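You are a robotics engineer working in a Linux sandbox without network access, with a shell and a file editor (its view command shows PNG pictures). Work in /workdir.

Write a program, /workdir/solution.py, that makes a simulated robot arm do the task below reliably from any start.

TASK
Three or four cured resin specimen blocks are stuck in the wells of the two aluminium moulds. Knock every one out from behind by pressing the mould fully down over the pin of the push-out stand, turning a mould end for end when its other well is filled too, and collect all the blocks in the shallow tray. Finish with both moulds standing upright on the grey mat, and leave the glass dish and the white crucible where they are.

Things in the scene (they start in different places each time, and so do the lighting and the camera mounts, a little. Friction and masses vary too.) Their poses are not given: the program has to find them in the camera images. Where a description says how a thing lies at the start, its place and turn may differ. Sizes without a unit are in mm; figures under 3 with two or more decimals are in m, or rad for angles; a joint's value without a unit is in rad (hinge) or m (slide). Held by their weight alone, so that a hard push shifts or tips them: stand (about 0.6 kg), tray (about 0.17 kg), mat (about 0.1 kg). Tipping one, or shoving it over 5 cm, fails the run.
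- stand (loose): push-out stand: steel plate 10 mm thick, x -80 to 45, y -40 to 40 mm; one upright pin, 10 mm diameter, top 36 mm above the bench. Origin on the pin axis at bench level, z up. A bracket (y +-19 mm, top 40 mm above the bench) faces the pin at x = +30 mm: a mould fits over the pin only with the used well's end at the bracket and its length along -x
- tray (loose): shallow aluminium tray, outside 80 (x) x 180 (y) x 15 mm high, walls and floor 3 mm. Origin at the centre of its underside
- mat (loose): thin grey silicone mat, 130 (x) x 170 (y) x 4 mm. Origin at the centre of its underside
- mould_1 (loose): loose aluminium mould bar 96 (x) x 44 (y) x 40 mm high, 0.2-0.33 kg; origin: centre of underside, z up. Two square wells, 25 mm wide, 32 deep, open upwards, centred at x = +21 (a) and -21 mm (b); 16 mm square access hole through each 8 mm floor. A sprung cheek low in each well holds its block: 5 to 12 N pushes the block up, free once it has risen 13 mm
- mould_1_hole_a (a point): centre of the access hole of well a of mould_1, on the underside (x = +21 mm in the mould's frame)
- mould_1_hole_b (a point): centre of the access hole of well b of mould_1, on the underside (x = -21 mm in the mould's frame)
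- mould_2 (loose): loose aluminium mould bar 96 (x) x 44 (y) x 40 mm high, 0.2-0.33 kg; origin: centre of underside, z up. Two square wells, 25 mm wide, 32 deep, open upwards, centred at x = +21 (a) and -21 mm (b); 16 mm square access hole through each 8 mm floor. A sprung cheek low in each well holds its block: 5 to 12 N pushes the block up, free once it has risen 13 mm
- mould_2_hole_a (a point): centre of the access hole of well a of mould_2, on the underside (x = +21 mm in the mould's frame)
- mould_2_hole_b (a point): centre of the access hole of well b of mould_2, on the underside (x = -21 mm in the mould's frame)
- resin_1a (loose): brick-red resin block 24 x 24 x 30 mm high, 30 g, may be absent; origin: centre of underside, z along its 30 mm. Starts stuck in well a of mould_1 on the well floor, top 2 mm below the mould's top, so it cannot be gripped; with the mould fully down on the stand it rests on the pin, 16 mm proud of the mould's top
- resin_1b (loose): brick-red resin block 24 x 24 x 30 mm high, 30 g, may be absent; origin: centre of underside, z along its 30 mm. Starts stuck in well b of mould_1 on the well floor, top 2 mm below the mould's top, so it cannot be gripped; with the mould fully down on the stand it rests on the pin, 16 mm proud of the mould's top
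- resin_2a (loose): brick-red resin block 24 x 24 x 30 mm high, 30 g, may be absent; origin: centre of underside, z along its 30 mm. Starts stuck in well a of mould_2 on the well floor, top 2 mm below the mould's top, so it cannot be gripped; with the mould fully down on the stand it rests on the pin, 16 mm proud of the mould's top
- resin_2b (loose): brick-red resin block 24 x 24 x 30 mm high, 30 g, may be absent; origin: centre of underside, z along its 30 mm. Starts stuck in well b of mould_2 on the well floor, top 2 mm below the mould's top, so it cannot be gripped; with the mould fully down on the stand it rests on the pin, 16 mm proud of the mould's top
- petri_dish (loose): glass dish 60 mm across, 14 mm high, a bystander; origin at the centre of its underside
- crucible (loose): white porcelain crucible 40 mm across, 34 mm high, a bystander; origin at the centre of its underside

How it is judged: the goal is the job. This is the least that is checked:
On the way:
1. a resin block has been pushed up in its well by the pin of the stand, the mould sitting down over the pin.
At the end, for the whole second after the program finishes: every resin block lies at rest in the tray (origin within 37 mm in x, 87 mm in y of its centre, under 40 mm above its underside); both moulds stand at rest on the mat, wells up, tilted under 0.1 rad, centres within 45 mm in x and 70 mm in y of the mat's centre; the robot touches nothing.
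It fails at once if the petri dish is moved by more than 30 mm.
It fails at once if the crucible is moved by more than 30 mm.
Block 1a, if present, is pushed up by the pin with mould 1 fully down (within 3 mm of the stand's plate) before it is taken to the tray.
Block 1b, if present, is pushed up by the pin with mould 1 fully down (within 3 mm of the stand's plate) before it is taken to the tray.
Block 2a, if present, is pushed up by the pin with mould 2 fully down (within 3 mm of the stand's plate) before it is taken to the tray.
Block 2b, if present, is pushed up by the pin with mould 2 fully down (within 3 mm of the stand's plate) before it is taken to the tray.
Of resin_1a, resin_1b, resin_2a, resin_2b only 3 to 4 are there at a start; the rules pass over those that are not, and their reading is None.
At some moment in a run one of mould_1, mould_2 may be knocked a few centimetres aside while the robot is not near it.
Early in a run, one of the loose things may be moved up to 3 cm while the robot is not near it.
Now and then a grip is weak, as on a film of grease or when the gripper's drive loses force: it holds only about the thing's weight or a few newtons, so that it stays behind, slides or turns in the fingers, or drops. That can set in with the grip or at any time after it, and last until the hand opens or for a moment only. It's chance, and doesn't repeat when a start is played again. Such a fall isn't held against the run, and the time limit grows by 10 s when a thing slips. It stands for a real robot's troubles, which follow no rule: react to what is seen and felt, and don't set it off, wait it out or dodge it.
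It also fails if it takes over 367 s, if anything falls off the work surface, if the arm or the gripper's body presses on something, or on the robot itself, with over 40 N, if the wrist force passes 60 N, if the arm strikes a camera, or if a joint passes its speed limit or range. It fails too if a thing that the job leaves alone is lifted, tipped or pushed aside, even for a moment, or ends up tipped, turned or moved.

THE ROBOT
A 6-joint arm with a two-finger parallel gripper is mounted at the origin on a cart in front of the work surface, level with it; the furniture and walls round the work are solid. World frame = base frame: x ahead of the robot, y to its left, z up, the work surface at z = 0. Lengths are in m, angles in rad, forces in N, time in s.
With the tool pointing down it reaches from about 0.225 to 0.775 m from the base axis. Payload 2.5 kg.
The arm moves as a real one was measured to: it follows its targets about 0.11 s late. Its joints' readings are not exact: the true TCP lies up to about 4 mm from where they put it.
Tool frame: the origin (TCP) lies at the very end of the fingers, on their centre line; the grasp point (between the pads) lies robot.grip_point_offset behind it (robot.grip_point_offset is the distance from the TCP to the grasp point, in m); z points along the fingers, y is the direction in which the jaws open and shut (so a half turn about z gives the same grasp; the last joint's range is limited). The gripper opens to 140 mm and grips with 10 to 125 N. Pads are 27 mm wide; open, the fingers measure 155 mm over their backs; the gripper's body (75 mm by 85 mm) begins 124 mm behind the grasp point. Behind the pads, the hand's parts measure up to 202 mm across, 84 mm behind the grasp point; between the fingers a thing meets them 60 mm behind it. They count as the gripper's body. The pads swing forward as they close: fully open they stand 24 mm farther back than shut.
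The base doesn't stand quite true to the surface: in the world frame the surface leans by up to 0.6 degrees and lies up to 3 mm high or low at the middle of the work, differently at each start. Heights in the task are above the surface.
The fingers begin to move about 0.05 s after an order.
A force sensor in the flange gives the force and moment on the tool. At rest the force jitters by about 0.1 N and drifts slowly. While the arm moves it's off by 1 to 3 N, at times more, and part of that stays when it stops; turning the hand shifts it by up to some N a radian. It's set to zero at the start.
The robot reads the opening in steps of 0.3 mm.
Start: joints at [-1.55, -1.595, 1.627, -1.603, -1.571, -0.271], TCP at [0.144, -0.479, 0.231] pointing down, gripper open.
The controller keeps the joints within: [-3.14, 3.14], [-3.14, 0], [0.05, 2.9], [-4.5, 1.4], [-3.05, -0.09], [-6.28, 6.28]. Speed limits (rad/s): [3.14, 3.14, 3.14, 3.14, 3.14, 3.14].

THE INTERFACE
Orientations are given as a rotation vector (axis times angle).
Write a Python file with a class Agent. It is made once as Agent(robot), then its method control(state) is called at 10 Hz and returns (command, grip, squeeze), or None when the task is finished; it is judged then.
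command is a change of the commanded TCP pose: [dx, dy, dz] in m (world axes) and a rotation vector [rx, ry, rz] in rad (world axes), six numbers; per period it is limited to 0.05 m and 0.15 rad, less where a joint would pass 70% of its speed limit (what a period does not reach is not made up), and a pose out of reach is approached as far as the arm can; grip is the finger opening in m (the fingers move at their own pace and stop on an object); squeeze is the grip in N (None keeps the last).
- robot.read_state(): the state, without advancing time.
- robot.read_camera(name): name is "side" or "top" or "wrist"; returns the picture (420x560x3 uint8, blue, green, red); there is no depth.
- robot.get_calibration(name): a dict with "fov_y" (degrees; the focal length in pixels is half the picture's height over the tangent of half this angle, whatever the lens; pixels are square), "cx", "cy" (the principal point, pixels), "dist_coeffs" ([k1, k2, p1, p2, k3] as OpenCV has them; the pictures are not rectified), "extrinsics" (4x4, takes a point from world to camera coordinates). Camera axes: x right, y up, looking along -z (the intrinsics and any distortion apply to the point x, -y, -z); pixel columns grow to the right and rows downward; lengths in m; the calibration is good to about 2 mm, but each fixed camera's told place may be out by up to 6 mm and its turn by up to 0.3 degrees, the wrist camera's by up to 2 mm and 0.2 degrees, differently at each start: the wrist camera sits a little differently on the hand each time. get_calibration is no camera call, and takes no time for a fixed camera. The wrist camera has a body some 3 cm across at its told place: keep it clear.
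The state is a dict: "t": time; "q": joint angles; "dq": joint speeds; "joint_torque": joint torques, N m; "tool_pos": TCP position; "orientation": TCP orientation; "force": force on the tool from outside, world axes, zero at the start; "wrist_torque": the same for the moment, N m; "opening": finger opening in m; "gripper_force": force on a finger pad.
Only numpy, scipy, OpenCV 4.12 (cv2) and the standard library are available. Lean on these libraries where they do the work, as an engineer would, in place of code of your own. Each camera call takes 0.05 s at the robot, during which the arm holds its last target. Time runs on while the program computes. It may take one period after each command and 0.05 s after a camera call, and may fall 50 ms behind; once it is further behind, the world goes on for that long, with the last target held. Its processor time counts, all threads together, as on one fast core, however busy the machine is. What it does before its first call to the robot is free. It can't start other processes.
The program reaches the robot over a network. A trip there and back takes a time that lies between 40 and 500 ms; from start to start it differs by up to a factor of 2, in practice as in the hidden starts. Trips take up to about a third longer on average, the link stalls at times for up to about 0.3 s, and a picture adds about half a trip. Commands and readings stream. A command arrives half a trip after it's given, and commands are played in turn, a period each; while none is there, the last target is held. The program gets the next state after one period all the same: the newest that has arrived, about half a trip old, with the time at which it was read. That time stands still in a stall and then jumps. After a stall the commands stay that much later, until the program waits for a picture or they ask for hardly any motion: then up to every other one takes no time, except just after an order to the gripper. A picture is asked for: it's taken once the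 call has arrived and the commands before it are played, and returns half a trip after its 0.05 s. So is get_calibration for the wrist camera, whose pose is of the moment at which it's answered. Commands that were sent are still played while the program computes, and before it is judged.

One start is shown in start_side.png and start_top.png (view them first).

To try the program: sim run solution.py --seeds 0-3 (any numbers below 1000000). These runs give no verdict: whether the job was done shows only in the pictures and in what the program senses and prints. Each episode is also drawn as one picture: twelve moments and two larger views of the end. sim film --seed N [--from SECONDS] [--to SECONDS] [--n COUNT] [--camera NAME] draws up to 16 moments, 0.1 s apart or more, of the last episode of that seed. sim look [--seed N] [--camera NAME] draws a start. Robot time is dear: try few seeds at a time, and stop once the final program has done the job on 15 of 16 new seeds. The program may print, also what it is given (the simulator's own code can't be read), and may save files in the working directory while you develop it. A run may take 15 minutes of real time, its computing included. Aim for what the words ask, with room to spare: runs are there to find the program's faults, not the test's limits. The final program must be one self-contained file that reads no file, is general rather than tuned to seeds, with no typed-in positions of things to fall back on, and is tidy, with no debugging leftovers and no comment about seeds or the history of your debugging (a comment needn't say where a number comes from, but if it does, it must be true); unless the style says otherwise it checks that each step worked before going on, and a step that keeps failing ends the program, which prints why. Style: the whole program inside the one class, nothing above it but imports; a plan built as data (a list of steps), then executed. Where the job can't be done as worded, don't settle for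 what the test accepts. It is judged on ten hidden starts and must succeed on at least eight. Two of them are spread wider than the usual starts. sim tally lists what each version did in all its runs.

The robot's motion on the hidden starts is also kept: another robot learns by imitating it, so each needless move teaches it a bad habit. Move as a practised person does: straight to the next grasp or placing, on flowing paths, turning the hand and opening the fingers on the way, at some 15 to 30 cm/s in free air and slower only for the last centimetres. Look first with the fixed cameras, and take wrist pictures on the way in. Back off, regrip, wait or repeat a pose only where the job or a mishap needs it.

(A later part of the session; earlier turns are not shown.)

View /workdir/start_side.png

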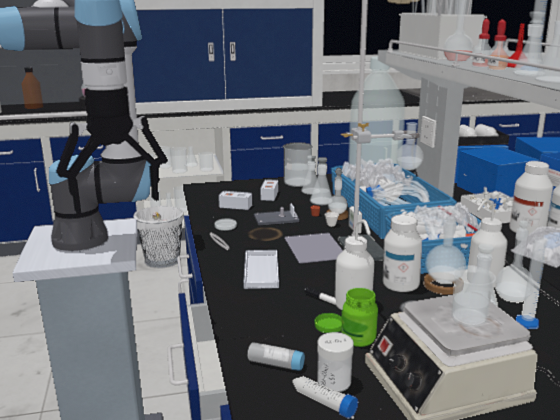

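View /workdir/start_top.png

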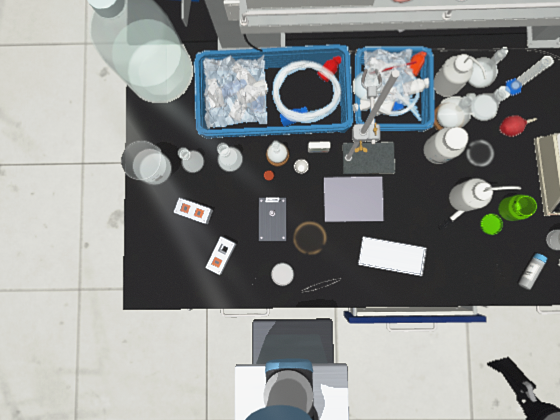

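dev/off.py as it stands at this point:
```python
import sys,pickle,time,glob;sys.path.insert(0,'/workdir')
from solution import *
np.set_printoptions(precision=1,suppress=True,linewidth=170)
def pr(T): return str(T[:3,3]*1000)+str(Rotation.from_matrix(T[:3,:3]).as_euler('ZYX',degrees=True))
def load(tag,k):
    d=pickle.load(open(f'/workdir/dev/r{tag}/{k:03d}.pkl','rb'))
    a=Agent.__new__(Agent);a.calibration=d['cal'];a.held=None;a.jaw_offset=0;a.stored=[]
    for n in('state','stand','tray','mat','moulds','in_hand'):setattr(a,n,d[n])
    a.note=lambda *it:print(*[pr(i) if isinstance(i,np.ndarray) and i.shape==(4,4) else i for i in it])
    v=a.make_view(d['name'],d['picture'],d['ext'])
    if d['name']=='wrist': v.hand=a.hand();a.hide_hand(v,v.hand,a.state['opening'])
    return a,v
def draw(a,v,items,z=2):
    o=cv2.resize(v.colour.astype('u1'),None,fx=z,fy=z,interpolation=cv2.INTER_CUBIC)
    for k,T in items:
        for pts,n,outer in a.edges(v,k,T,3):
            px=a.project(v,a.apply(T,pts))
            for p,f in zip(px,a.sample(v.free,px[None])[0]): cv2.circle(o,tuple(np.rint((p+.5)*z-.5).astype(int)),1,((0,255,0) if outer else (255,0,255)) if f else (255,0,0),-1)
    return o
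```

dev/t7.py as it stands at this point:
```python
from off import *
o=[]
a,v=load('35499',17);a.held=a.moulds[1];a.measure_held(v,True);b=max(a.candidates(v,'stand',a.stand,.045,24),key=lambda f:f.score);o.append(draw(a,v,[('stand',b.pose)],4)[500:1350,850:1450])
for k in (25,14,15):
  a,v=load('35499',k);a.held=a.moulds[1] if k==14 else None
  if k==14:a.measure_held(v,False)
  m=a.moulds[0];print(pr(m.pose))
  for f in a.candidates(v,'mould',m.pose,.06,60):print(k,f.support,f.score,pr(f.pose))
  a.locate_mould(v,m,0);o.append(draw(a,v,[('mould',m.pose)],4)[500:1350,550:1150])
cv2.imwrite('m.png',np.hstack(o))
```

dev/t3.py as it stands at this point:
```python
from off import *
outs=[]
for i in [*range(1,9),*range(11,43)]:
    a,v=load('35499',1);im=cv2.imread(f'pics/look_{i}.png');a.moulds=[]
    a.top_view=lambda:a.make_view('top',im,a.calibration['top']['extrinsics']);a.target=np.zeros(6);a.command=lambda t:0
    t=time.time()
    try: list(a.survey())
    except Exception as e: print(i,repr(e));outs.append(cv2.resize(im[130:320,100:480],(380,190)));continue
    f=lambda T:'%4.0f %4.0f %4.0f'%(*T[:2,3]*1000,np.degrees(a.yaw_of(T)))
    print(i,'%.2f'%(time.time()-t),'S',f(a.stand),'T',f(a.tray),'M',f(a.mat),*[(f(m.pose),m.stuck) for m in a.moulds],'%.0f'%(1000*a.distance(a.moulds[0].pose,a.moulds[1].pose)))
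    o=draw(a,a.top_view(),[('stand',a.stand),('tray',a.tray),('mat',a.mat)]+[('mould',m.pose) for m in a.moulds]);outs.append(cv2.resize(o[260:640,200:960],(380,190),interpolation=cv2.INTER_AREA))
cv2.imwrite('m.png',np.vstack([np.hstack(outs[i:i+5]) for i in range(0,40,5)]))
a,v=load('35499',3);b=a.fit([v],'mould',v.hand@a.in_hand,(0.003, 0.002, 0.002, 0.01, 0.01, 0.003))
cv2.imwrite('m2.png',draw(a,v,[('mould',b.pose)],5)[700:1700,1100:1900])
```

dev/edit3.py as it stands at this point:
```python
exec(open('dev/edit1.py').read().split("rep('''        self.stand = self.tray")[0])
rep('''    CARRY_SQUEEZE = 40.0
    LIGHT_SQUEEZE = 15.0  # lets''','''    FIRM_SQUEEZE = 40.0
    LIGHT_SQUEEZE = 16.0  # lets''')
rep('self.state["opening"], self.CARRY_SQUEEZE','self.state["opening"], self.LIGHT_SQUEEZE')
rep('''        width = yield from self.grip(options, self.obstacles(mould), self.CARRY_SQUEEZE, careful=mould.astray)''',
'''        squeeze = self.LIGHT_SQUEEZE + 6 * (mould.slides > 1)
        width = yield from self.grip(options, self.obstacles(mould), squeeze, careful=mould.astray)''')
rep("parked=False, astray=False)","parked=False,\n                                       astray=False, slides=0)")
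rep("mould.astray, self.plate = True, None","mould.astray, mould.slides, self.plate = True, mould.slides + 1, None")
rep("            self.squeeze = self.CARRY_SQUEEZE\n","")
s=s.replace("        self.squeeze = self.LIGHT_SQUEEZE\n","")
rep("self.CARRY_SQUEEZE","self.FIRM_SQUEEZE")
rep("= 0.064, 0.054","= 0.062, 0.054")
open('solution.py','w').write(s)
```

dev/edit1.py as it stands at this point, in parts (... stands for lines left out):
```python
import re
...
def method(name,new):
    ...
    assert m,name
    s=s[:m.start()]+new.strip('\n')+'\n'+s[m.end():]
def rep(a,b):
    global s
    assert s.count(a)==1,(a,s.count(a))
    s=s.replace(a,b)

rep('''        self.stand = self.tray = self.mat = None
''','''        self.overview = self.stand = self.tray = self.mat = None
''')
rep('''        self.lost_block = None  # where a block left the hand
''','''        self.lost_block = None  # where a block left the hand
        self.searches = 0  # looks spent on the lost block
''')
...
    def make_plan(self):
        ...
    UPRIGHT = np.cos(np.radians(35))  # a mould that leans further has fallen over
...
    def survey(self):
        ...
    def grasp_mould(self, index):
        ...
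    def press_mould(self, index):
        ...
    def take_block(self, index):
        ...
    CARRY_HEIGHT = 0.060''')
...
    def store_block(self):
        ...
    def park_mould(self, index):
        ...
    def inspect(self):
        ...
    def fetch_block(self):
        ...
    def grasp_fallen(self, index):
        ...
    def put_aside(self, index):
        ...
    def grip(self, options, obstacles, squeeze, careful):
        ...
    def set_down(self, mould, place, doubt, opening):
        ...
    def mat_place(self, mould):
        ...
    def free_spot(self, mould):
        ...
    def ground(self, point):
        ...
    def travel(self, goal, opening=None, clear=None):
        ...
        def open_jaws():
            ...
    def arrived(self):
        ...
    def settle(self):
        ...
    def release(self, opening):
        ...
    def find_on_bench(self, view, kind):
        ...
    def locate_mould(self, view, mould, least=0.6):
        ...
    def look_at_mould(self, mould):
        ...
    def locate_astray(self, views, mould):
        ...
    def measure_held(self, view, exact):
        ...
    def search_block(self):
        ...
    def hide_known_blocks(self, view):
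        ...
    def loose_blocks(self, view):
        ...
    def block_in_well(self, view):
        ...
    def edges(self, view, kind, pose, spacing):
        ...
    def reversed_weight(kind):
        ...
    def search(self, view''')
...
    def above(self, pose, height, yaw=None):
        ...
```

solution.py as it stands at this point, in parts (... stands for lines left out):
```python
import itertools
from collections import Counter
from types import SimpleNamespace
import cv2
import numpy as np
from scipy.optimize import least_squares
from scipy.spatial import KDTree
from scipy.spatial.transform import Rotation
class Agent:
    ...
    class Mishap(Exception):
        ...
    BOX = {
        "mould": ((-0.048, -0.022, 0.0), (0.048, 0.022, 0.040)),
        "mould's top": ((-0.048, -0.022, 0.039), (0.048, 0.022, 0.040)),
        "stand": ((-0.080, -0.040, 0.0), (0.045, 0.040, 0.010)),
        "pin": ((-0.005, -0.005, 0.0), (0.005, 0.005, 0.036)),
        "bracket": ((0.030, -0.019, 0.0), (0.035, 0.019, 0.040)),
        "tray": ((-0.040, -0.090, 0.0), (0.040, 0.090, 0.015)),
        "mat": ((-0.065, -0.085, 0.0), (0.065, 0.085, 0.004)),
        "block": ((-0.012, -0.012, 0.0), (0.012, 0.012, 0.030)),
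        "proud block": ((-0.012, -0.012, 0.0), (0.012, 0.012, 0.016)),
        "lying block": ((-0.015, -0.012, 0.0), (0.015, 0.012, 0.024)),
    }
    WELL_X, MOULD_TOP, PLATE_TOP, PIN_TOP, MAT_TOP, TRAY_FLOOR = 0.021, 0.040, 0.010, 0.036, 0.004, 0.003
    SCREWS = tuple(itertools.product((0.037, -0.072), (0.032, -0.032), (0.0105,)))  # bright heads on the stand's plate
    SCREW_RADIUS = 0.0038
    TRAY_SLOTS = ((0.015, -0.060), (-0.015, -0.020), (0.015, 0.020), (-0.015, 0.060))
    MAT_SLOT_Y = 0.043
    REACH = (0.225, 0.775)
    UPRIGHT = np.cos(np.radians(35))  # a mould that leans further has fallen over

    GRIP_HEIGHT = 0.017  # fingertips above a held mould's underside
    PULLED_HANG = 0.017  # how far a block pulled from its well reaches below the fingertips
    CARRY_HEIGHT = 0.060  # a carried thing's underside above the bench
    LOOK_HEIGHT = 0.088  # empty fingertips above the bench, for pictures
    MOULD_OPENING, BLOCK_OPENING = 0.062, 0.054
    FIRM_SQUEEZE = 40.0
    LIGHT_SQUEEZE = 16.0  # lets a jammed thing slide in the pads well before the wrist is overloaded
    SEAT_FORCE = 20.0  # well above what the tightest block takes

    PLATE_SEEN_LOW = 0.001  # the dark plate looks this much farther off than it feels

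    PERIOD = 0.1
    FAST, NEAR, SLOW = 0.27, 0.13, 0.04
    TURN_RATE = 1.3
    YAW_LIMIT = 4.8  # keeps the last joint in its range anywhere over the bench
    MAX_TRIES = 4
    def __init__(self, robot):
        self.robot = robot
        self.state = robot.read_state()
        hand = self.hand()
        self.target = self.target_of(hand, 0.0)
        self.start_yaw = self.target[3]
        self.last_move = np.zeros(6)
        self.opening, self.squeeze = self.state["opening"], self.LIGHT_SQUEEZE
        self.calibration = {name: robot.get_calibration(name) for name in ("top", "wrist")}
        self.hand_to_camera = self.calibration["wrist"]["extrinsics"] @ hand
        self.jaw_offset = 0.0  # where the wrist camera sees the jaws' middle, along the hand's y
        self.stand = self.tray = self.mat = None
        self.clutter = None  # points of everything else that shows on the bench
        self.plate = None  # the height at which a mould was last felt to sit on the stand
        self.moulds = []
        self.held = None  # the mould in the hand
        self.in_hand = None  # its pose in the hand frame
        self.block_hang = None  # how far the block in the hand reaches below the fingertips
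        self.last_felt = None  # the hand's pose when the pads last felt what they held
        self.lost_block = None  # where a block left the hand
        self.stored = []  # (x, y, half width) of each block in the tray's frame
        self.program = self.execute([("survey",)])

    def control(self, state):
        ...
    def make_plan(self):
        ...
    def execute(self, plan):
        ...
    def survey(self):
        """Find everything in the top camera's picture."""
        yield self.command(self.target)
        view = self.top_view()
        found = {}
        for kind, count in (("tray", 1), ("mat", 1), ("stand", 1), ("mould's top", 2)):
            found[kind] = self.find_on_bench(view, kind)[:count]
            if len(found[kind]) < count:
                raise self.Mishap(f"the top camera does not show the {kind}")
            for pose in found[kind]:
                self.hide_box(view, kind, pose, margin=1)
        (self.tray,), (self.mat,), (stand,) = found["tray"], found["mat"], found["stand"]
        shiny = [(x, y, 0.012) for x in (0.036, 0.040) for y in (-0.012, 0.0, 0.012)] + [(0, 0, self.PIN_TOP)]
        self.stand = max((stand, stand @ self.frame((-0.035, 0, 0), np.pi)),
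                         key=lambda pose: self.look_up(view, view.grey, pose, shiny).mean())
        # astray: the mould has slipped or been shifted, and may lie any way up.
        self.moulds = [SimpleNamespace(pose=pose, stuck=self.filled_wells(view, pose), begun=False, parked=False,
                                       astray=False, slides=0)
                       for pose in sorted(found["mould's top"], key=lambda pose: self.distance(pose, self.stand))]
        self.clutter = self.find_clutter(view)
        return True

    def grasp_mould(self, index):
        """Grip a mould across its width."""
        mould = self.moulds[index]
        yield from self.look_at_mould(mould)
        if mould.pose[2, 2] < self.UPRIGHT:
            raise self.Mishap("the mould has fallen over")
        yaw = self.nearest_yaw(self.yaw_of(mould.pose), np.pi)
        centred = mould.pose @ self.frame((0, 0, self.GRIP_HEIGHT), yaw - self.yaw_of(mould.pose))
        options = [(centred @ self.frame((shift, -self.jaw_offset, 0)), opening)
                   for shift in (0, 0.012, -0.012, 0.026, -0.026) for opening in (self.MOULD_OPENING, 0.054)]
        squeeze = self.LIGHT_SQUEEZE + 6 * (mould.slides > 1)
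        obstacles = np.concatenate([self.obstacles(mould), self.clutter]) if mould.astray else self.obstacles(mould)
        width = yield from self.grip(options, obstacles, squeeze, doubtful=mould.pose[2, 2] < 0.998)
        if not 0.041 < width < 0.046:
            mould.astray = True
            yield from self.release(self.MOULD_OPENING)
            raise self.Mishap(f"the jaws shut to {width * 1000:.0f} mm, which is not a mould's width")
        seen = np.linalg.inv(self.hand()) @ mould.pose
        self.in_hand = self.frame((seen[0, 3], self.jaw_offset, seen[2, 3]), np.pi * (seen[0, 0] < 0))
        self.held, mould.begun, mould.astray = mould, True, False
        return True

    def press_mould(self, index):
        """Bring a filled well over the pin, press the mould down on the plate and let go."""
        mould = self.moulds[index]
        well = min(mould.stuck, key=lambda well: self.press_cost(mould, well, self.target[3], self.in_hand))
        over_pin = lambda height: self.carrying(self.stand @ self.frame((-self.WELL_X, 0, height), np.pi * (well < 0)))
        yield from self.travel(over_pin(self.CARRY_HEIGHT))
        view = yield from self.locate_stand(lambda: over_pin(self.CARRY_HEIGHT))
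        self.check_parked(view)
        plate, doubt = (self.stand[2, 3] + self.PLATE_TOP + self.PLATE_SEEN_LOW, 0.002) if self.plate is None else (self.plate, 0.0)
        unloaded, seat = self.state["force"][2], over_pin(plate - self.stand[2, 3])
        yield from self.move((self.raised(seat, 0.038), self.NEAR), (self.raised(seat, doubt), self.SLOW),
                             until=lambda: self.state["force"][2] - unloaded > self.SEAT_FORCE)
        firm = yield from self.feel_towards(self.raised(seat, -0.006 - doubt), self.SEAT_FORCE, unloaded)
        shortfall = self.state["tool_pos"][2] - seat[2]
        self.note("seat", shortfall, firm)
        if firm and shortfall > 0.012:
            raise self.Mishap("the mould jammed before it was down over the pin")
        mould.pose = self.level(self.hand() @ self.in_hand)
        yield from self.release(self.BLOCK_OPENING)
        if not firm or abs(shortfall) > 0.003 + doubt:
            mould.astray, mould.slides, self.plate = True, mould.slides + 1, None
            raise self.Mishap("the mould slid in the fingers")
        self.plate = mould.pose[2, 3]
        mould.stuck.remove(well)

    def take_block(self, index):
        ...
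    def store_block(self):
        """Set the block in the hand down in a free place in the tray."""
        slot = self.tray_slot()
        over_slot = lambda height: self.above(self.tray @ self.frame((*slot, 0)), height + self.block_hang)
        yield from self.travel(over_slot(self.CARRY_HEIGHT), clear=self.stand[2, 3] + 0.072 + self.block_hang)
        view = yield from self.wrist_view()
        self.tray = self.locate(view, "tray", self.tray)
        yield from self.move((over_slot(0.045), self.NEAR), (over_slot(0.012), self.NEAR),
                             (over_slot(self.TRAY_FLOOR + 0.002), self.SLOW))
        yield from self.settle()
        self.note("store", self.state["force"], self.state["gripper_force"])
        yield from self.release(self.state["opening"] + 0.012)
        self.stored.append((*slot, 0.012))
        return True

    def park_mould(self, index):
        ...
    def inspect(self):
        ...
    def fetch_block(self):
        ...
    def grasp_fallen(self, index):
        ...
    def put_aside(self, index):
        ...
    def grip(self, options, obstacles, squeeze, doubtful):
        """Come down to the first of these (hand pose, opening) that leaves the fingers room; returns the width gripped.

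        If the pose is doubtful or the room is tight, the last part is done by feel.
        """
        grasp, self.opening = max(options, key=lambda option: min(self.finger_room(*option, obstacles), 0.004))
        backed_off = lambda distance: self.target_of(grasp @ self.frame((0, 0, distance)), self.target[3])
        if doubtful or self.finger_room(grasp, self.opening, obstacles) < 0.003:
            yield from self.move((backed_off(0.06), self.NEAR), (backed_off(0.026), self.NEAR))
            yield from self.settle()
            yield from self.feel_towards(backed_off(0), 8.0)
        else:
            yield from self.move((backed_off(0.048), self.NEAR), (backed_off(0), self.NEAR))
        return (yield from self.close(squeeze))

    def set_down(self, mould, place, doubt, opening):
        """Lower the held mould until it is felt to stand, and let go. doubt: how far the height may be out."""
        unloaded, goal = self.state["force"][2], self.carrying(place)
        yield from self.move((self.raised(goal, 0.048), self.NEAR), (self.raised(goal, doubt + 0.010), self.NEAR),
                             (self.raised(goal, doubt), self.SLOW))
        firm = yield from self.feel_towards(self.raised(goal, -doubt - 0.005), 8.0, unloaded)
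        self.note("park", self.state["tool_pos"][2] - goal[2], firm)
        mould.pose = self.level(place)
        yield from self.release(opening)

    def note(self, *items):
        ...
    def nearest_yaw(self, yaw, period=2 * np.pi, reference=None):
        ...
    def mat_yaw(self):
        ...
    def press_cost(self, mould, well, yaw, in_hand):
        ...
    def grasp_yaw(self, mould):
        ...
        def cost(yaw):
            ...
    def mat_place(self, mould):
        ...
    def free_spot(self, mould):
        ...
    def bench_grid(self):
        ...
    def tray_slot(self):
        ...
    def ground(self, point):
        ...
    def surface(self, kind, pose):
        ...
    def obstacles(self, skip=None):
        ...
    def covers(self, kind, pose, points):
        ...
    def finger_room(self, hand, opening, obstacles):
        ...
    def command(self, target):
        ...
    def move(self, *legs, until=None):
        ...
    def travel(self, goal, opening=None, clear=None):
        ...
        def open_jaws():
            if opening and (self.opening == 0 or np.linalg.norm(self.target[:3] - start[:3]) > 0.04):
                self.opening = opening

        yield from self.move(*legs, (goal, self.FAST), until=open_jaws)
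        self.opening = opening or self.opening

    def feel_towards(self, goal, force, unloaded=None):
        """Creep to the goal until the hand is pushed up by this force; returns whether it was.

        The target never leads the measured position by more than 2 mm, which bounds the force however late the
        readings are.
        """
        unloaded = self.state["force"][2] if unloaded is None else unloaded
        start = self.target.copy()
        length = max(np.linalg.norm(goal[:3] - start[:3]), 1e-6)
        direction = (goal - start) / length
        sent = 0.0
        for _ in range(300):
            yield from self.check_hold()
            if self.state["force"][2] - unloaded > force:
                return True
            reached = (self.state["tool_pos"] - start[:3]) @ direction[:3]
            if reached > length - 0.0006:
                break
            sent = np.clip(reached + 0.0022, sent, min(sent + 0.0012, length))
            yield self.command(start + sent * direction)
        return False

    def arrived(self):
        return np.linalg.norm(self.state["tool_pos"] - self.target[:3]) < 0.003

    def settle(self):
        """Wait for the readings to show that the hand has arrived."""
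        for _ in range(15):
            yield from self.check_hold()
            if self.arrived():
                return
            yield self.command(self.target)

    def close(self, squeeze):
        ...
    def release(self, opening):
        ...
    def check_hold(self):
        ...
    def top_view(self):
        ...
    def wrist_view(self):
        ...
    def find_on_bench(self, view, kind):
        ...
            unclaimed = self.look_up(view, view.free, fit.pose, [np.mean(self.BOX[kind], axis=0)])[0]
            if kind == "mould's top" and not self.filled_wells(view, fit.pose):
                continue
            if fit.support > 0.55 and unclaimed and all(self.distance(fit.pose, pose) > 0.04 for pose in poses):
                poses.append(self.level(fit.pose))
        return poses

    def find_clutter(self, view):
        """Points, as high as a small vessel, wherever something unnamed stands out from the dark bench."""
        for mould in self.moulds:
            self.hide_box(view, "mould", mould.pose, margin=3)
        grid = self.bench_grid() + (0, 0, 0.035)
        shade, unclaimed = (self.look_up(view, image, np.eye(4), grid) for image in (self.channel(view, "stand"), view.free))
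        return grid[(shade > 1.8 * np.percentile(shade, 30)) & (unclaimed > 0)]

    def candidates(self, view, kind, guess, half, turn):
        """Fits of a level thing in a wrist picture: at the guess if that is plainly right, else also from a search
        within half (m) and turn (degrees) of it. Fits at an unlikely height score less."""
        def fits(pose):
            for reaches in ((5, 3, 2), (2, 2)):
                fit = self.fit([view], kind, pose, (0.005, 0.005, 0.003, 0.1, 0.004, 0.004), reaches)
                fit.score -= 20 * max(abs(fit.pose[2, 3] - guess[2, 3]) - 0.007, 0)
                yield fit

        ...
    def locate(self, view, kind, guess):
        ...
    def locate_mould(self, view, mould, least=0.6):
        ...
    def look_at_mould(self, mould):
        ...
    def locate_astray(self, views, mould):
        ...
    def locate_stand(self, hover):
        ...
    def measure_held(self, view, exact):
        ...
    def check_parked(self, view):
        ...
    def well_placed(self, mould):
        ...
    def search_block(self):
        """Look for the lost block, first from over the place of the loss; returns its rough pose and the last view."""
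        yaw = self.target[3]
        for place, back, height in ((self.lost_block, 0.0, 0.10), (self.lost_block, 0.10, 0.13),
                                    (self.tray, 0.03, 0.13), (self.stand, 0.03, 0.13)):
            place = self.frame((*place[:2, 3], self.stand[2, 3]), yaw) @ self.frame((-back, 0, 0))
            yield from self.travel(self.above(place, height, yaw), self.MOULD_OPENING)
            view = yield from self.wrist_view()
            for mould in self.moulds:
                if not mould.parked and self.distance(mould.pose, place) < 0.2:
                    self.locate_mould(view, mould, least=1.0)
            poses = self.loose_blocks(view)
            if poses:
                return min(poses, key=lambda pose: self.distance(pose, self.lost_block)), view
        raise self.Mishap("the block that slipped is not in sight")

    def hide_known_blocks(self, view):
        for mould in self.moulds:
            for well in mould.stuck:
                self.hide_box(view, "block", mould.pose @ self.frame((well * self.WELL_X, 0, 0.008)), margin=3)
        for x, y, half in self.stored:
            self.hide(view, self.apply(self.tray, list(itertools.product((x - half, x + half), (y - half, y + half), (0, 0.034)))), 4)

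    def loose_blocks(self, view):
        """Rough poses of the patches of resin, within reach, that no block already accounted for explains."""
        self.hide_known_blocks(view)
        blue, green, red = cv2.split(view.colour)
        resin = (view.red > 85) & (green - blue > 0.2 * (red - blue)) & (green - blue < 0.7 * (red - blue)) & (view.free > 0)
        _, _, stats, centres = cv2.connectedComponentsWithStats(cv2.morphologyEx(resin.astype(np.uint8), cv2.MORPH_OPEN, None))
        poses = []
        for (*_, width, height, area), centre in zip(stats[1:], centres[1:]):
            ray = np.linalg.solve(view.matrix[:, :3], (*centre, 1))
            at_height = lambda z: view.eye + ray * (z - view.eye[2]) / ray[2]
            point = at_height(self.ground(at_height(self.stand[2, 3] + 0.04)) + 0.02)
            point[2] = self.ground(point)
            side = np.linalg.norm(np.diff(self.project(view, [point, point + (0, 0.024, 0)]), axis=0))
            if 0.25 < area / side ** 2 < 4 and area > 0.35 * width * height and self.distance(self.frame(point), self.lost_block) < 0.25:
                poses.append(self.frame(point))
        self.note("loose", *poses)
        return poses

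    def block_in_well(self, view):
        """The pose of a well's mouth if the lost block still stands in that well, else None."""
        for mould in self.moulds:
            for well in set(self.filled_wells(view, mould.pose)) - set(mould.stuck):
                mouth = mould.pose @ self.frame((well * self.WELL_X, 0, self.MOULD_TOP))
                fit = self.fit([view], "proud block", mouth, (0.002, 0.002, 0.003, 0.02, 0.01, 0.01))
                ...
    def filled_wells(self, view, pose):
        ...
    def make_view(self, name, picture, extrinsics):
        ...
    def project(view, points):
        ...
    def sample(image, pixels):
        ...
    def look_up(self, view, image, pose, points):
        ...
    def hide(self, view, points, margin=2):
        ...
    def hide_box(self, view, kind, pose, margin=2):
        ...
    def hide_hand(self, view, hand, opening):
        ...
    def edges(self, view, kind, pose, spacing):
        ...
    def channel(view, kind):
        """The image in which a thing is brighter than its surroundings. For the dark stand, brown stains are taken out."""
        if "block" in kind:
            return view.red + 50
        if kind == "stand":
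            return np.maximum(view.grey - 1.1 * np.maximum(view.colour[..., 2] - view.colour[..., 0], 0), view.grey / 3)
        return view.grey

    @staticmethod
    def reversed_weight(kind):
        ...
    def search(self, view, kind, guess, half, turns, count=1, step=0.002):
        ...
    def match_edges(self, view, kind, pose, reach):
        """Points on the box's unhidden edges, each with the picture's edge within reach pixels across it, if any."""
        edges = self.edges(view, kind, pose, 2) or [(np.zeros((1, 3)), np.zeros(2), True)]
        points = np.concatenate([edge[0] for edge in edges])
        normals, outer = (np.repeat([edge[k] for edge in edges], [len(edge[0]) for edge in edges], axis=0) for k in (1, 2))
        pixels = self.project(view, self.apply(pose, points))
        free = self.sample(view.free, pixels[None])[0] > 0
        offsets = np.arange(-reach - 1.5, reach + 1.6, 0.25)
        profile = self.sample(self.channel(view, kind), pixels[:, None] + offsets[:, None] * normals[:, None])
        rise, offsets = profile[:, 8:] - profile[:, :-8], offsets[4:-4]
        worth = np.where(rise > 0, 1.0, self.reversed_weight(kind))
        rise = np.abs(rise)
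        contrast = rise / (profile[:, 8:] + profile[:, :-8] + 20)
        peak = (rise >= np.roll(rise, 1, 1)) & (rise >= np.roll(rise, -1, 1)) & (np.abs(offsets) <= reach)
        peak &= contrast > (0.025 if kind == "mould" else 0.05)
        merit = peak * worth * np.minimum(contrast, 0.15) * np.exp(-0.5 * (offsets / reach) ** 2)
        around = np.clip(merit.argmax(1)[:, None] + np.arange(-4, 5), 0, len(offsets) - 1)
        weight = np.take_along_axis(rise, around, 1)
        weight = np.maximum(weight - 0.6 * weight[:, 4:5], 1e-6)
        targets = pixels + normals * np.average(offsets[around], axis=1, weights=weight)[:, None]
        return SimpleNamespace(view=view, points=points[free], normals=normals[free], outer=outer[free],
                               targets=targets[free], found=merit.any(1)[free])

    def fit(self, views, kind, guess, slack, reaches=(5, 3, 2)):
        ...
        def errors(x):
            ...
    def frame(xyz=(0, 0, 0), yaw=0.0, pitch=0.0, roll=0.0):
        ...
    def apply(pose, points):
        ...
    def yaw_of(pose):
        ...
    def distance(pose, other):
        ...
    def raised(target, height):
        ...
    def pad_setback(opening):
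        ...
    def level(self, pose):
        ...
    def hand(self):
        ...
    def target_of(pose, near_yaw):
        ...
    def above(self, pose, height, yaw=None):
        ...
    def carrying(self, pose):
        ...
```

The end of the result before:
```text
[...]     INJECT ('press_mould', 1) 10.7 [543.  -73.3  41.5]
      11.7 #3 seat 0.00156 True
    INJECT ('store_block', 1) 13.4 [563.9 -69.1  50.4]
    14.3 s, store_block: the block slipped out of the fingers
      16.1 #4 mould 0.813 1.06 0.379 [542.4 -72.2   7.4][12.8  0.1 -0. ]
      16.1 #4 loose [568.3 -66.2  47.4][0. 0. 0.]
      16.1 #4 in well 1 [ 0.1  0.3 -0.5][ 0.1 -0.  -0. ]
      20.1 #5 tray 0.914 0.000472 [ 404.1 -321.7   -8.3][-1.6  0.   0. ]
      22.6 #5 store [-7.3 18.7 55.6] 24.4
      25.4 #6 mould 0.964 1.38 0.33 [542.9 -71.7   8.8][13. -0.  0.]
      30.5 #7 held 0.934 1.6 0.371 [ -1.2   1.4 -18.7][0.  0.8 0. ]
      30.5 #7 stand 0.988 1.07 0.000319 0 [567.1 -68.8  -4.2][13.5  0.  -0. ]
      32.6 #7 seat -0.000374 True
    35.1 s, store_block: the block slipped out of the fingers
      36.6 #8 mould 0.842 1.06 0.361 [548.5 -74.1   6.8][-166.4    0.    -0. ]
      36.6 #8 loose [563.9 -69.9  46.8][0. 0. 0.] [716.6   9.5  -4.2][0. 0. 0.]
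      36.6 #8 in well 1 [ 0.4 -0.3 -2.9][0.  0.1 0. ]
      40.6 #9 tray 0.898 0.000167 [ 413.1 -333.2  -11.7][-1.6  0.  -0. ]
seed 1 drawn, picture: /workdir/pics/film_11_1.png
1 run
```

```bash
cd /workdir; cat > dev/t7.py <<'E'
from off import *
o=[]
for k in (5,9):
  a,v=load('42338',k);T=a.locate(v,'tray',a.tray);o.append(draw(a,v,[('tray',T)],4)[600:1150,500:1900])
cv2.imwrite('m.png',np.vstack(o))
t=np.load('dev/r42338/trace.npy')
for lo,hi in((21.3,22.9),(33.5,35.2)):
  for r in t[(t[:,0]>lo)&(t[:,0]<hi)]:print(r[0].round(2),r[1:7]*1000,round(r[10]*1000,1),r[11:16])
E
python3 dev/t7.py
```

View /workdir/m.png

```text
tray 0.9142857142857143 0.00047179271545030134 [ 404.1 -321.7   -8.3][-1.6  0.   0. ]
tray 0.8980891719745223 0.00016744662313891844 [ 413.1 -333.2  -11.7][-1.6  0.  -0. ]
21.37 [ 418.7 -385.    17.6  417.3 -383.5   13.9] 23.1 [24.4 -6.6 18.5 55.7 16. ]
21.47 [ 418.7 -385.    17.6  417.3 -383.5   13.9] 23.1 [24.5 -7.2 18.6 55.6 16. ]
21.55 [ 418.7 -385.    17.6  417.3 -383.5   13.9] 23.1 [24.4 -7.1 18.9 55.9 16. ]
21.66 [ 418.7 -385.    17.6  417.3 -383.5   13.9] 23.1 [24.4 -7.2 18.7 55.6 16. ]
21.74 [ 418.7 -385.    17.6  417.3 -383.5   13.9] 23.1 [24.4 -7.6 18.6 55.6 16. ]
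21.86 [ 418.7 -385.    17.6  417.3 -383.5   13.9] 23.1 [24.4 -7.3 19.  55.9 16. ]
21.95 [ 418.7 -385.    17.6  417.3 -383.5   13.9] 23.1 [24.4 -7.  18.6 55.6 16. ]
22.05 [ 418.7 -385.    17.6  417.3 -383.5   13.9] 23.1 [24.4 -7.  18.4 55.6 16. ]
22.16 [ 418.7 -385.    17.6  417.3 -383.5   13.9] 23.1 [24.4 -7.1 18.6 55.7 16. ]
22.26 [ 418.7 -385.    17.6  417.3 -383.5   13.9] 23.1 [24.4 -7.  19.  55.6 16. ]
22.35 [ 418.7 -385.    17.6  417.3 -383.5   13.9] 23.1 [24.4 -7.  18.5 56.  16. ]
22.46 [ 418.7 -385.    17.6  417.3 -383.5   13.9] 23.1 [24.4 -7.1 18.4 55.8 16. ]
22.57 [ 418.7 -385.    17.6  417.3 -383.5   17.1] 23.1 [24.4 -7.3 18.7 55.6 16. ]
22.63 [ 418.7 -385.    17.6  417.3 -383.5   17.1] 23.1 [24.4 -7.2 18.5 55.7 16. ]
22.76 [ 418.7 -385.    17.6  417.3 -383.5   17.1] 23.1 [24.4 -7.1 18.4 55.9 16. ]
22.85 [ 418.7 -385.    17.6  417.3 -383.5   17.4] 23.1 [24.3 -6.7 17.9 54.2 16. ]
33.6 [557.4 -69.9  38.5 567.5 -67.6  50. ] 53.9 [ 0.  -5.7  1.5 -0.7 16. ]
33.68 [562.6 -68.8  44.4 567.5 -67.6  50. ] 53.9 [ 0.  -4.5  1.7  0.5 16. ]
33.76 [565.7 -68.1  47.8 567.5 -67.6  50. ] 53.9 [ 0.  -4.5  1.4 -0.3 16. ]
33.9 [567.4 -67.7  49.8 567.5 -67.6  50. ] 53.9 [ 0.  -5.1  1.4 -0.3 16. ]
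34.01 [567.5 -67.6  49.9 567.5 -67.6  50. ] 31.5 [ 0.  -5.1  1.1 -0.7 16. ]
34.11 [567.6 -67.7  50.1 567.5 -67.6  50.3] 23.1 [18.1 -5.1  1.4  0.4 16. ]
```

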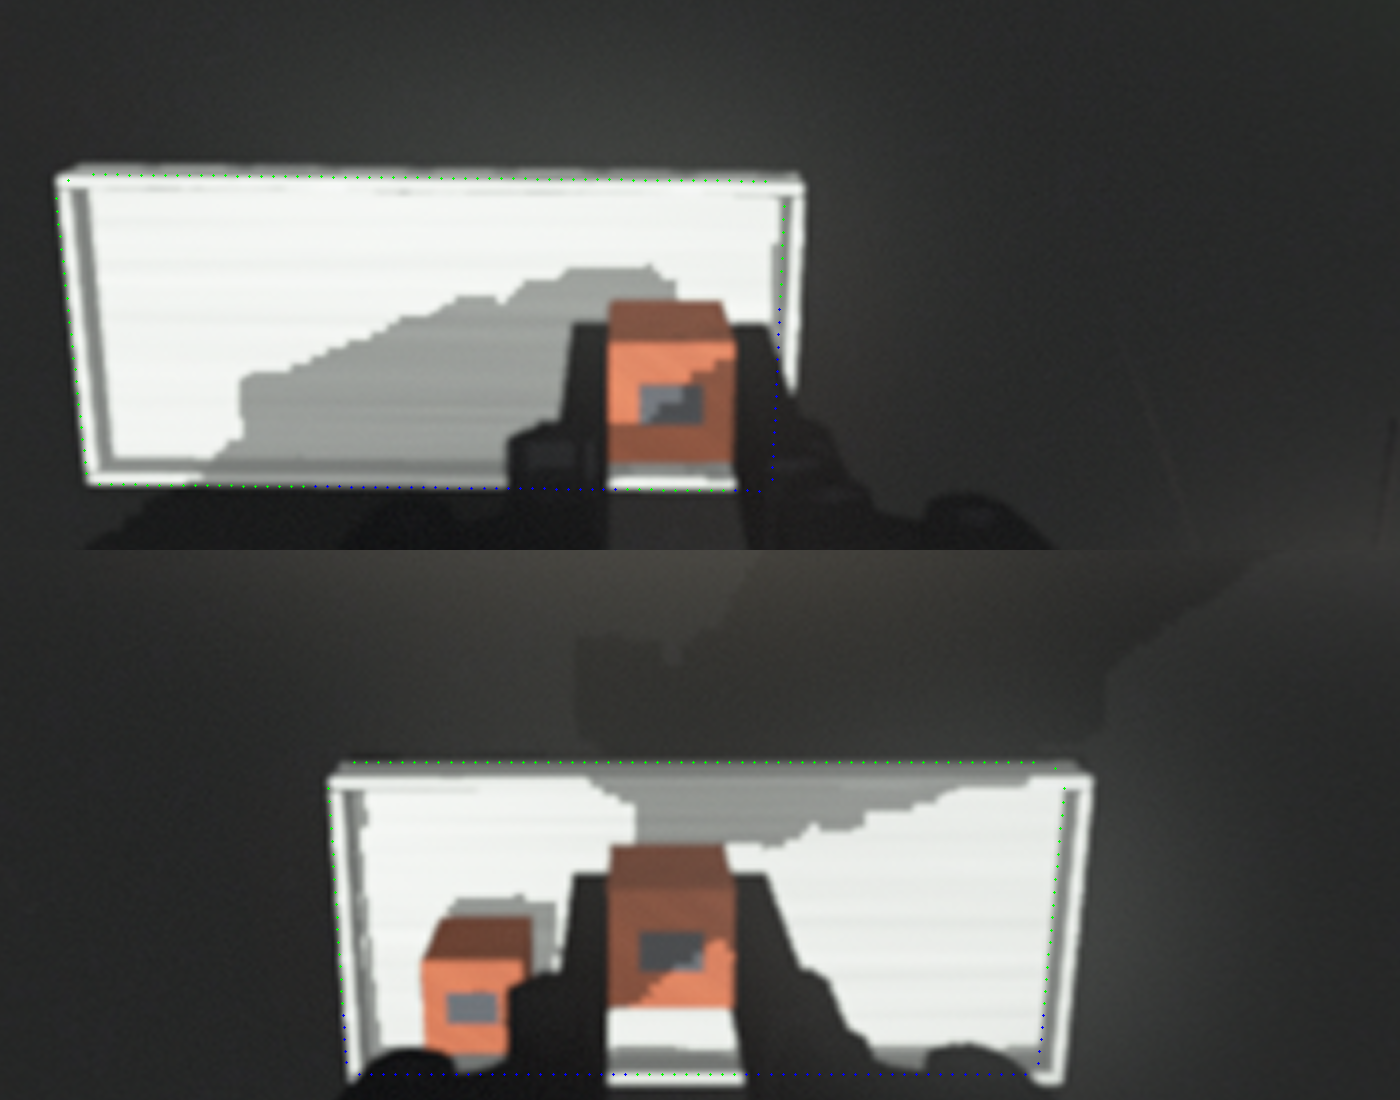

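```bash
cd /workdir; cat > dev/edit7.py <<'E'
exec(open('dev/edit1.py').read().split("rep('''        self.stand = self.tray")[0])
a=s.index("    FIRM_SQUEEZE =");b=s.index("    SEAT_FORCE =")
s=s[:a]+'''    BLOCK_SQUEEZE, MOULD_SQUEEZE = 10.0, 12.0  # light, so that a jammed thing slides before the wrist is overloaded
    FIRM_SQUEEZE = 18.0
'''+s[b:]
rep('self.state["opening"], self.LIGHT_SQUEEZE','self.state["opening"], self.MOULD_SQUEEZE')
rep("squeeze = self.LIGHT_SQUEEZE + 6 * (mould.slides > 1)","squeeze = self.FIRM_SQUEEZE if mould.slid and mould.stuck else self.MOULD_SQUEEZE")
rep("slides=0)","slid=False)")
rep("mould.astray, mould.slides, self.plate = True, mould.slides + 1, None","mould.astray, mould.slid, self.plate = True, True, None")
rep("        self.plate = mould.pose[2, 3]\n","        self.plate, mould.slid = mould.pose[2, 3], False\n")
s=s.replace("self.LIGHT_SQUEEZE","self.BLOCK_SQUEEZE")
rep('''        """The image in which a thing is brighter than its surroundings. For the dark stand, brown stains are taken out."""
''','''        """The image in which a thing is brighter than its surroundings.

        For the tray it is capped, so that only the border with the dark bench shows and not the inner walls. For the
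        dark stand, brown stains are taken out.
        """
        if kind == "tray":
            return np.minimum(view.grey, 2.4 * np.percentile(view.grey[::8, ::8], 35) + 10)
''')
rep("np.minimum(contrast, 0.15)",'np.minimum(contrast, 0.15 if kind == "mould" else 0.4)')
rep("for reaches in ((5, 3, 2), (2, 2)):",'for reaches in ((5, 3, 2), (2, 2))[:1 + (kind == "mould")]:')
rep('''        yield from self.move((over_slot(0.045), self.NEAR), (over_slot(0.012), self.NEAR),
                             (over_slot(self.TRAY_FLOOR + 0.002), self.SLOW))
        yield from self.settle()
''','''        touched = self.pushed_up(6.0)
        yield from self.move((over_slot(0.045), self.NEAR), (over_slot(0.014), self.NEAR),
                             (over_slot(self.TRAY_FLOOR + 0.001), self.SLOW), until=touched)
        yield from self.settle(until=touched)
''')
rep('''    def settle(self):''','''    def pushed_up(self, force):
        """A test of whether the hand is pushed up by this much more than it is now."""
        unloaded = self.state["force"][2]
        return lambda: self.state["force"][2] - unloaded > force

    def settle(self, until=None):''')
rep("            if self.arrived():\n                return","            if self.arrived() or until and until():\n                return")
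rep('''        unloaded, seat = self.state["force"][2], over_pin''','''        pressed, seat = self.pushed_up(self.SEAT_FORCE), over_pin''')
rep(''',
                             until=lambda: self.state["force"][2] - unloaded > self.SEAT_FORCE)''',''', until=pressed)''')
rep("self.SEAT_FORCE, unloaded)","pressed)")
rep('''        unloaded, goal = self.state["force"][2], self.carrying(place)''','''        touched, goal = self.pushed_up(8.0), self.carrying(place)''')
rep("(self.raised(goal, doubt), self.SLOW))","(self.raised(goal, doubt), self.SLOW), until=touched)")
rep("8.0, unloaded)","touched)")
rep("backed_off(0), 8.0)","backed_off(0), self.pushed_up(8.0))")
rep('''goal, force, unloaded=None):
        """Creep to the goal until the hand is pushed up by this force; returns whether it was.''','''goal, until):
        """Creep towards the goal until the test is met; returns whether it was.''')
rep('''        unloaded = self.state["force"][2] if unloaded is None else unloaded
''','')
rep('''            if self.state["force"][2] - unloaded > force:
                return True''','''            if until():
                return True''')
rep('''        self.clutter = self.find_clutter(view)''','''        self.clutter, self.red_clutter = self.find_clutter(view)''')
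rep("self.clutter = None  # points of everything else that shows on the bench","self.clutter = self.red_clutter = None  # points of everything else that shows on the bench")
method('find_clutter','''
    def find_clutter(self, view):
        """Points, as high as a small vessel, where unnamed things stand out from the dark bench: all, and the red ones."""
        for mould in self.moulds:
            self.hide_box(view, "mould", mould.pose, margin=3)
        grid = self.bench_grid() + (0, 0, 0.035)
        shade, red, free = (self.look_up(view, image, np.eye(4), grid) for image in (self.channel(view, "stand"), view.red, view.free))
        bright, red = (shade > 1.8 * np.percentile(shade, 30)) & (free > 0), (red > 125) & (free > 0)
        return grid[bright | red], grid[red]
''')
method('loose_blocks','''
    def loose_blocks(self, view):
        """Rough poses of the patches of resin near the place of the loss that nothing known explains."""
        self.hide_known_blocks(view)
        resin = ((view.red > 100) & (view.free > 0)).astype(np.uint8)
        for operation, size in ((cv2.MORPH_CLOSE, 11), (cv2.MORPH_OPEN, 11)):
            resin = cv2.morphologyEx(resin, operation, np.ones((size, size), np.uint8))
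        poses = []
        for centre in cv2.connectedComponentsWithStats(resin)[3][1:]:
            ray = np.linalg.solve(view.matrix[:, :3], (*centre, 1))
            at_height = lambda z: view.eye + ray * (z - view.eye[2]) / ray[2]
            point = at_height(self.ground(at_height(self.stand[2, 3] + 0.04)) + 0.015)
            pose = self.frame((*point[:2], self.ground(point)))
            known = np.linalg.norm(self.red_clutter[:, :2] - point[:2], axis=1) < 0.018
            if self.distance(pose, self.lost_block) < 0.25 and not known.any():
                poses.append(pose)
        self.note("loose", *poses)
        return poses
''')
open('solution.py','w').write(s)
E
python3 dev/edit7.py; cat > dev/t7.py <<'E'
from off import *
for tag,ks in(('42338',(5,9)),('68177',(10,)),('35499',(4,9,12,22))):
 for k in ks:
  a,v=load(tag,k);print(tag,k,pr(a.tray))
  for d in((0,0,0),(.004,.004,0),(-.004,.004,0),(.02,-.02,0)):a.locate(v,'tray',a.frame(d)@a.tray)
for tag,k in(('42338',8),('42338',4),('68177',6),('68177',8),('68177',9)):
  b,top=load(tag,1);a,v=load(tag,k);_,a.red_clutter=a.find_clutter(top);a.lost_block=a.stand;a.loose_blocks(v)
E
python3 dev/t7.py;python3 dev/t3.py | cut -c1-60 | paste - - - 
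cat dev/base.py > dev/p4.py; cat >> dev/p4.py <<'E'
    def main(s):
        s.g=0.064; s.sq=12
        yield from s.go([0.405,0.19,0.09],-np.pi+1.077,v=.4)
        yield from s.go([0.405,0.19,0.017]); s.g=0
        yield from s.wait(5); yield from s.go([0.405,0.19,0.075])
        x,y=0.5552-0.041*np.cos(.166),0.038-0.041*np.sin(.166)
        yield from s.go([x,y,0.075],0.166-np.pi);yield from s.go([x,y,0.055]); s.log=True
        for i in range(16):
            z=max(s.p[2]-0.0007,s.st['tool_pos'][2]-0.002); dz=z-s.p[2]; s.p=s.p+[0,0,dz]; yield [0,0,dz,0,0,0],s.g,s.sq
E
sim run dev/p4.py --seeds 0
```

```text
42338 5 [ 405.6 -321.5    0.2][-1.1  0.   0. ]
tray 0.9456521739130435 0.00022563907181753572 [ 409.  -326.2    2.5][-1.8  0.1 -0. ]
tray 0.9456521739130435 0.00023338774055841943 [ 409.  -326.2    2.6][-1.8  0.1 -0. ]
tray 0.9510869565217391 0.00022942826016443597 [ 409.  -326.2    2.6][-1.8  0.1 -0. ]
tray 0.9456521739130435 0.00023338761968815045 [ 409.  -326.2    2.6][-1.8  0.1 -0. ]
42338 9 [ 404.1 -321.7   -8.3][-1.6  0.   0. ]
tray 1.0 0.00016085344071460823 [ 409.8 -330.4    1.6][-1.6 -0.   0. ]
tray 1.0 0.00016085344071460823 [ 409.8 -330.4    1.6][-1.6 -0.   0. ]
tray 1.0 0.00016085344071460823 [ 409.8 -330.4    1.6][-1.6 -0.   0. ]
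tray 1.0 0.00016057446278675892 [ 409.8 -330.5    1.6][-1.6 -0.   0. ]
68177 10 [ 435.6 -355.8   -0.2][-10.6   0.    0. ]
tray 0.9248826291079812 0.00016440221970087464 [ 434.6 -356.7   -4.4][-10.5  -0.   -0. ]
tray 0.9248826291079812 0.00016429435810484753 [ 434.6 -356.7   -4.4][-10.5  -0.   -0. ]
tray 0.9248826291079812 0.00016470485064391563 [ 434.6 -356.7   -4.4][-10.5  -0.   -0. ]
tray 0.9248826291079812 0.00016439451089029572 [ 434.6 -356.7   -4.4][-10.5  -0.   -0. ]
35499 4 [ 411.9 -372.8    0.6][-7.9  0.   0. ]
tray 0.9402985074626866 0.00016975058736563837 [ 417.  -374.7    3. ][-7.2 -0.   0. ]
tray 0.9402985074626866 0.00016855832757929618 [ 417.  -374.7    3. ][-7.2 -0.   0. ]
tray 0.9402985074626866 0.00016878961113280408 [ 417.  -374.7    3. ][-7.2 -0.   0. ]
tray 0.9402985074626866 0.0001687898987866829 [ 417.  -374.7    3. ][-7.2 -0.   0. ]
35499 9 [ 418.5 -374.5    0.3][-7.8  0.   0. ]
tray 0.9362745098039216 0.00015002826222898163 [ 419.2 -374.2    3. ][-7.1  0.   0. ]
tray 0.9362745098039216 0.00015002017159340155 [ 419.3 -374.2    3. ][-7.1  0.   0. ]
tray 0.9362745098039216 0.000149712698742449 [ 419.2 -374.2    3. ][-7.1  0.   0. ]
tray 0.9362745098039216 0.00015002826222898163 [ 419.2 -374.2    3. ][-7.1  0.   0. ]
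35499 12 [ 417.4 -373.9    0.1][-7.1  0.   0. ]
tray 0.9411764705882353 0.00014623307938358242 [ 417.5 -374.     3. ][-7.1  0.  -0. ]
tray 0.9411764705882353 0.00014582492225648054 [ 417.5 -374.     3. ][-7.1  0.  -0. ]
tray 0.9411764705882353 0.00014614811394503553 [ 417.5 -374.     3. ][-7.1  0.  -0. ]
tray 0.9411764705882353 0.00014623325251479497 [ 417.5 -374.     3. ][-7.1  0.  -0. ]
35499 22 [ 428.8 -394.8   -7.4][-4.3  0.   0. ]
tray 0.8378378378378378 0.00022826596924155587 [ 427.9 -396.1   -5.7][-4.6 -0.   0. ]
tray 0.8378378378378378 0.00022403060549089989 [ 427.9 -396.1   -5.7][-4.6 -0.   0. ]
tray 0.8378378378378378 0.00023393916553337985 [ 427.9 -396.1   -5.7][-4.6 -0.   0. ]
tray 0.8378378378378378 0.00022945165625671838 [ 427.9 -396.1   -5.7][-4.6 -0.   0. ]
loose [566.4 -69.5  47. ][0. 0. 0.]
loose [566.2 -66.5  47.3][0. 0. 0.]
loose [517.7   2.6  44.9][0. 0. 0.]
loose [ 505.8 -110.8   -5.8][0. 0. 0.]
loose [ 506.1 -111.6   -5.8][0. 0. 0.]
1 0.79 S  563   18    7 T  428 -353   -5 M  622 -251    1 ('	2 0.76 S  599  -66   12 T  439 -323   -2 M  657 -247   -0 ('	3 0.79 S  531 -111  -40 T  457 -279  -10 M  595 -312   -4 ('
4 0.77 S  572  -86  -19 T  448 -404   -6 M  597 -314   -7 ('	5 0.74 S  552   57    1 T  412 -372   -9 M  592 -215   -0 ('	6 0.77 S  535   -0  -14 T  449 -355  -11 M  621 -173   -4 ('
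7 0.75 S  614   21   10 T  437 -315   -4 M  630 -233   -3 ('	8 0.79 S  621   44    5 T  442 -309   10 M  652 -216   -3 ('	11 0.75 S  538  -29   -9 T  488 -270   -3 M  615 -215   -3 (
12 0.77 S  651   49   20 T  477 -283    7 M  613 -149   -8 (	13 0.71 S  593  103    5 T  528 -256    8 M  641 -102   -4 (	14 0.76 S  581  -23    2 T  432 -356   -4 M  607 -258    2 (
15 0.72 S  595  -23   19 T  474 -234    1 M  615 -209   -2 (	16 0.70 S  560  -59  -16 T  442 -398    8 M  642 -232   -3 (	17 0.75 S  566   32   15 T  389 -355    5 M  623 -233   -5 (
18 0.67 S  511  -63  -39 T  429 -410   -5 M  637 -222    2 (	19 0.72 S  554   62   18 T  491 -254    6 M  612 -284    0 (	20 0.66 S  589   37    0 T  448 -355    6 M  644 -296    3 (
21 0.70 S  612   37  -10 T  478 -323    0 M  633 -259    1 (	22 0.68 S  561    6  -30 T  434 -349    0 M  592 -207   -2 (	23 0.68 S  548   -7  -18 T  436 -379   11 M  606 -196   -3 (
24 0.67 S  518   76   44 T  437 -331   -9 M  599 -203   -4 (	25 0.68 S  528   83    5 T  402 -347    5 M  554 -349   -8 (	26 0.70 S  531   -6   23 T  441 -305    3 M  605 -160    1 (
27 0.67 S  523  -24  -13 T  418 -365  -13 M  602 -283   -3 (	28 0.63 S  533   20   10 T  468 -345    4 M  593 -174    2 (	29 0.65 S  552   70    2 T  433 -296   -9 M  631 -241   -3 (
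30 0.73 S  562   39  -14 T  467 -346  -10 M  644 -149   -6 (	31 0.70 S  586  -57  -11 T  431 -286   -9 M  633 -267    3 (	32 0.70 S  525  -89    1 T  398 -332   -5 M  596 -334   -0 (
33 0.66 S  595 -127   -6 T  457 -371  -12 M  615 -332   -1 (	34 0.68 S  568    3   25 T  435 -270    0 M  608 -286    1 (	35 0.69 S  504   90   47 T  430 -307  -11 M  579 -122   -0 (
36 0.67 S  533  -73  -13 T  422 -413   -0 M  585 -271   -7 (	37 0.64 S  508    1  -14 T  472 -335    9 M  655 -212    2 (	38 0.64 S  530  -81    7 T  424 -299   -5 M  573 -273   -4 (
39 0.65 S  486   12    9 T  433 -287    7 M  573 -155   -2 (	40 0.69 S  520  -70    6 T  398 -297  -13 M  586 -276   -0 (	41 0.67 S  505  -14   11 T  427 -312   -3 M  617 -245   -7 (
42 0.69 S  528  -73  -24 T  448 -424   -9 M  642 -294   -2 (		
seed 0: ran (8.69 s)
  peaks (forces smoothed over 0.04 s; joint_speed as a share of its limit): {'wrist_N': 15.61, 'joint_speed': 0.53}
  printed:
    5.74 0.0694 [0.5147 0.0313 0.0646] 0.0434 [ 4.6 -7.  -2. ] [-0.24 -0.13  0.04] 12.1
    5.83 0.0687 [0.5145 0.0313 0.0583] 0.0434 [ 4.4 -6.6 -5.1] [-0.21 -0.2   0.05] 12.1
    5.94 0.068 [0.5141 0.0313 0.0627] 0.0434 [ 4.5 -6.9 -2.7] [-0.22 -0.08  0.05] 12.2
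    6.04 0.0673 [0.5148 0.0312 0.0679] 0.0434 [ 3.9 -6.3 -2.5] [-0.21 -0.12  0.04] 12.2
    6.14 0.0666 [0.5147 0.0313 0.068 ] 0.0434 [ 3.6 -6.1 -3.5] [-0.21 -0.1   0.05] 12.2
    6.25 0.066 [0.5146 0.0313 0.0673] 0.0434 [ 3.7 -6.4 -3.5] [-0.21 -0.12  0.03] 12.2
    6.34 0.0653 [0.5146 0.0313 0.0667] 0.0434 [ 4.1 -6.2 -3.6] [-0.2  -0.12  0.05] 12.2
    6.44 0.0647 [0.5146 0.0313 0.0661] 0.0434 [ 3.9 -6.2 -3.4] [-0.21 -0.12  0.05] 12.2
    6.54 0.0641 [0.5146 0.0313 0.0654] 0.0434 [ 3.8 -6.5 -3. ] [-0.23 -0.12  0.04] 12.2
    6.64 0.0634 [0.5146 0.0313 0.0648] 0.0434 [ 4.  -6.5 -2.7] [-0.21 -0.12  0.03] 12.2
    6.73 0.0628 [0.5145 0.0313 0.0642] 0.0434 [ 4.1 -6.3 -2.8] [-0.2  -0.12  0.05] 12.2
    6.84 0.0622 [0.5145 0.0313 0.0635] 0.0434 [ 3.5 -6.1 -3.2] [-0.21 -0.09  0.04] 12.2
    6.94 0.0615 [0.5145 0.0313 0.0629] 0.0434 [ 3.5 -6.  -2.9] [-0.21 -0.09  0.05] 12.2
    7.04 0.0609 [0.5146 0.0313 0.0623] 0.0434 [ 3.5 -6.2 -2.9] [-0.21 -0.1   0.03] 12.2
    7.13 0.0603 [0.5146 0.0313 0.0617] 0.0434 [ 3.1 -6.1 -2.8] [-0.21 -0.1   0.04] 12.2
    7.23 0.0597 [0.5145 0.0313 0.061 ] 0.0434 [ 3.8 -5.8 -2.9] [-0.2  -0.11  0.05] 12.2
seed 0 drawn, picture: /workdir/pics/film_12_0.png
1 run
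```

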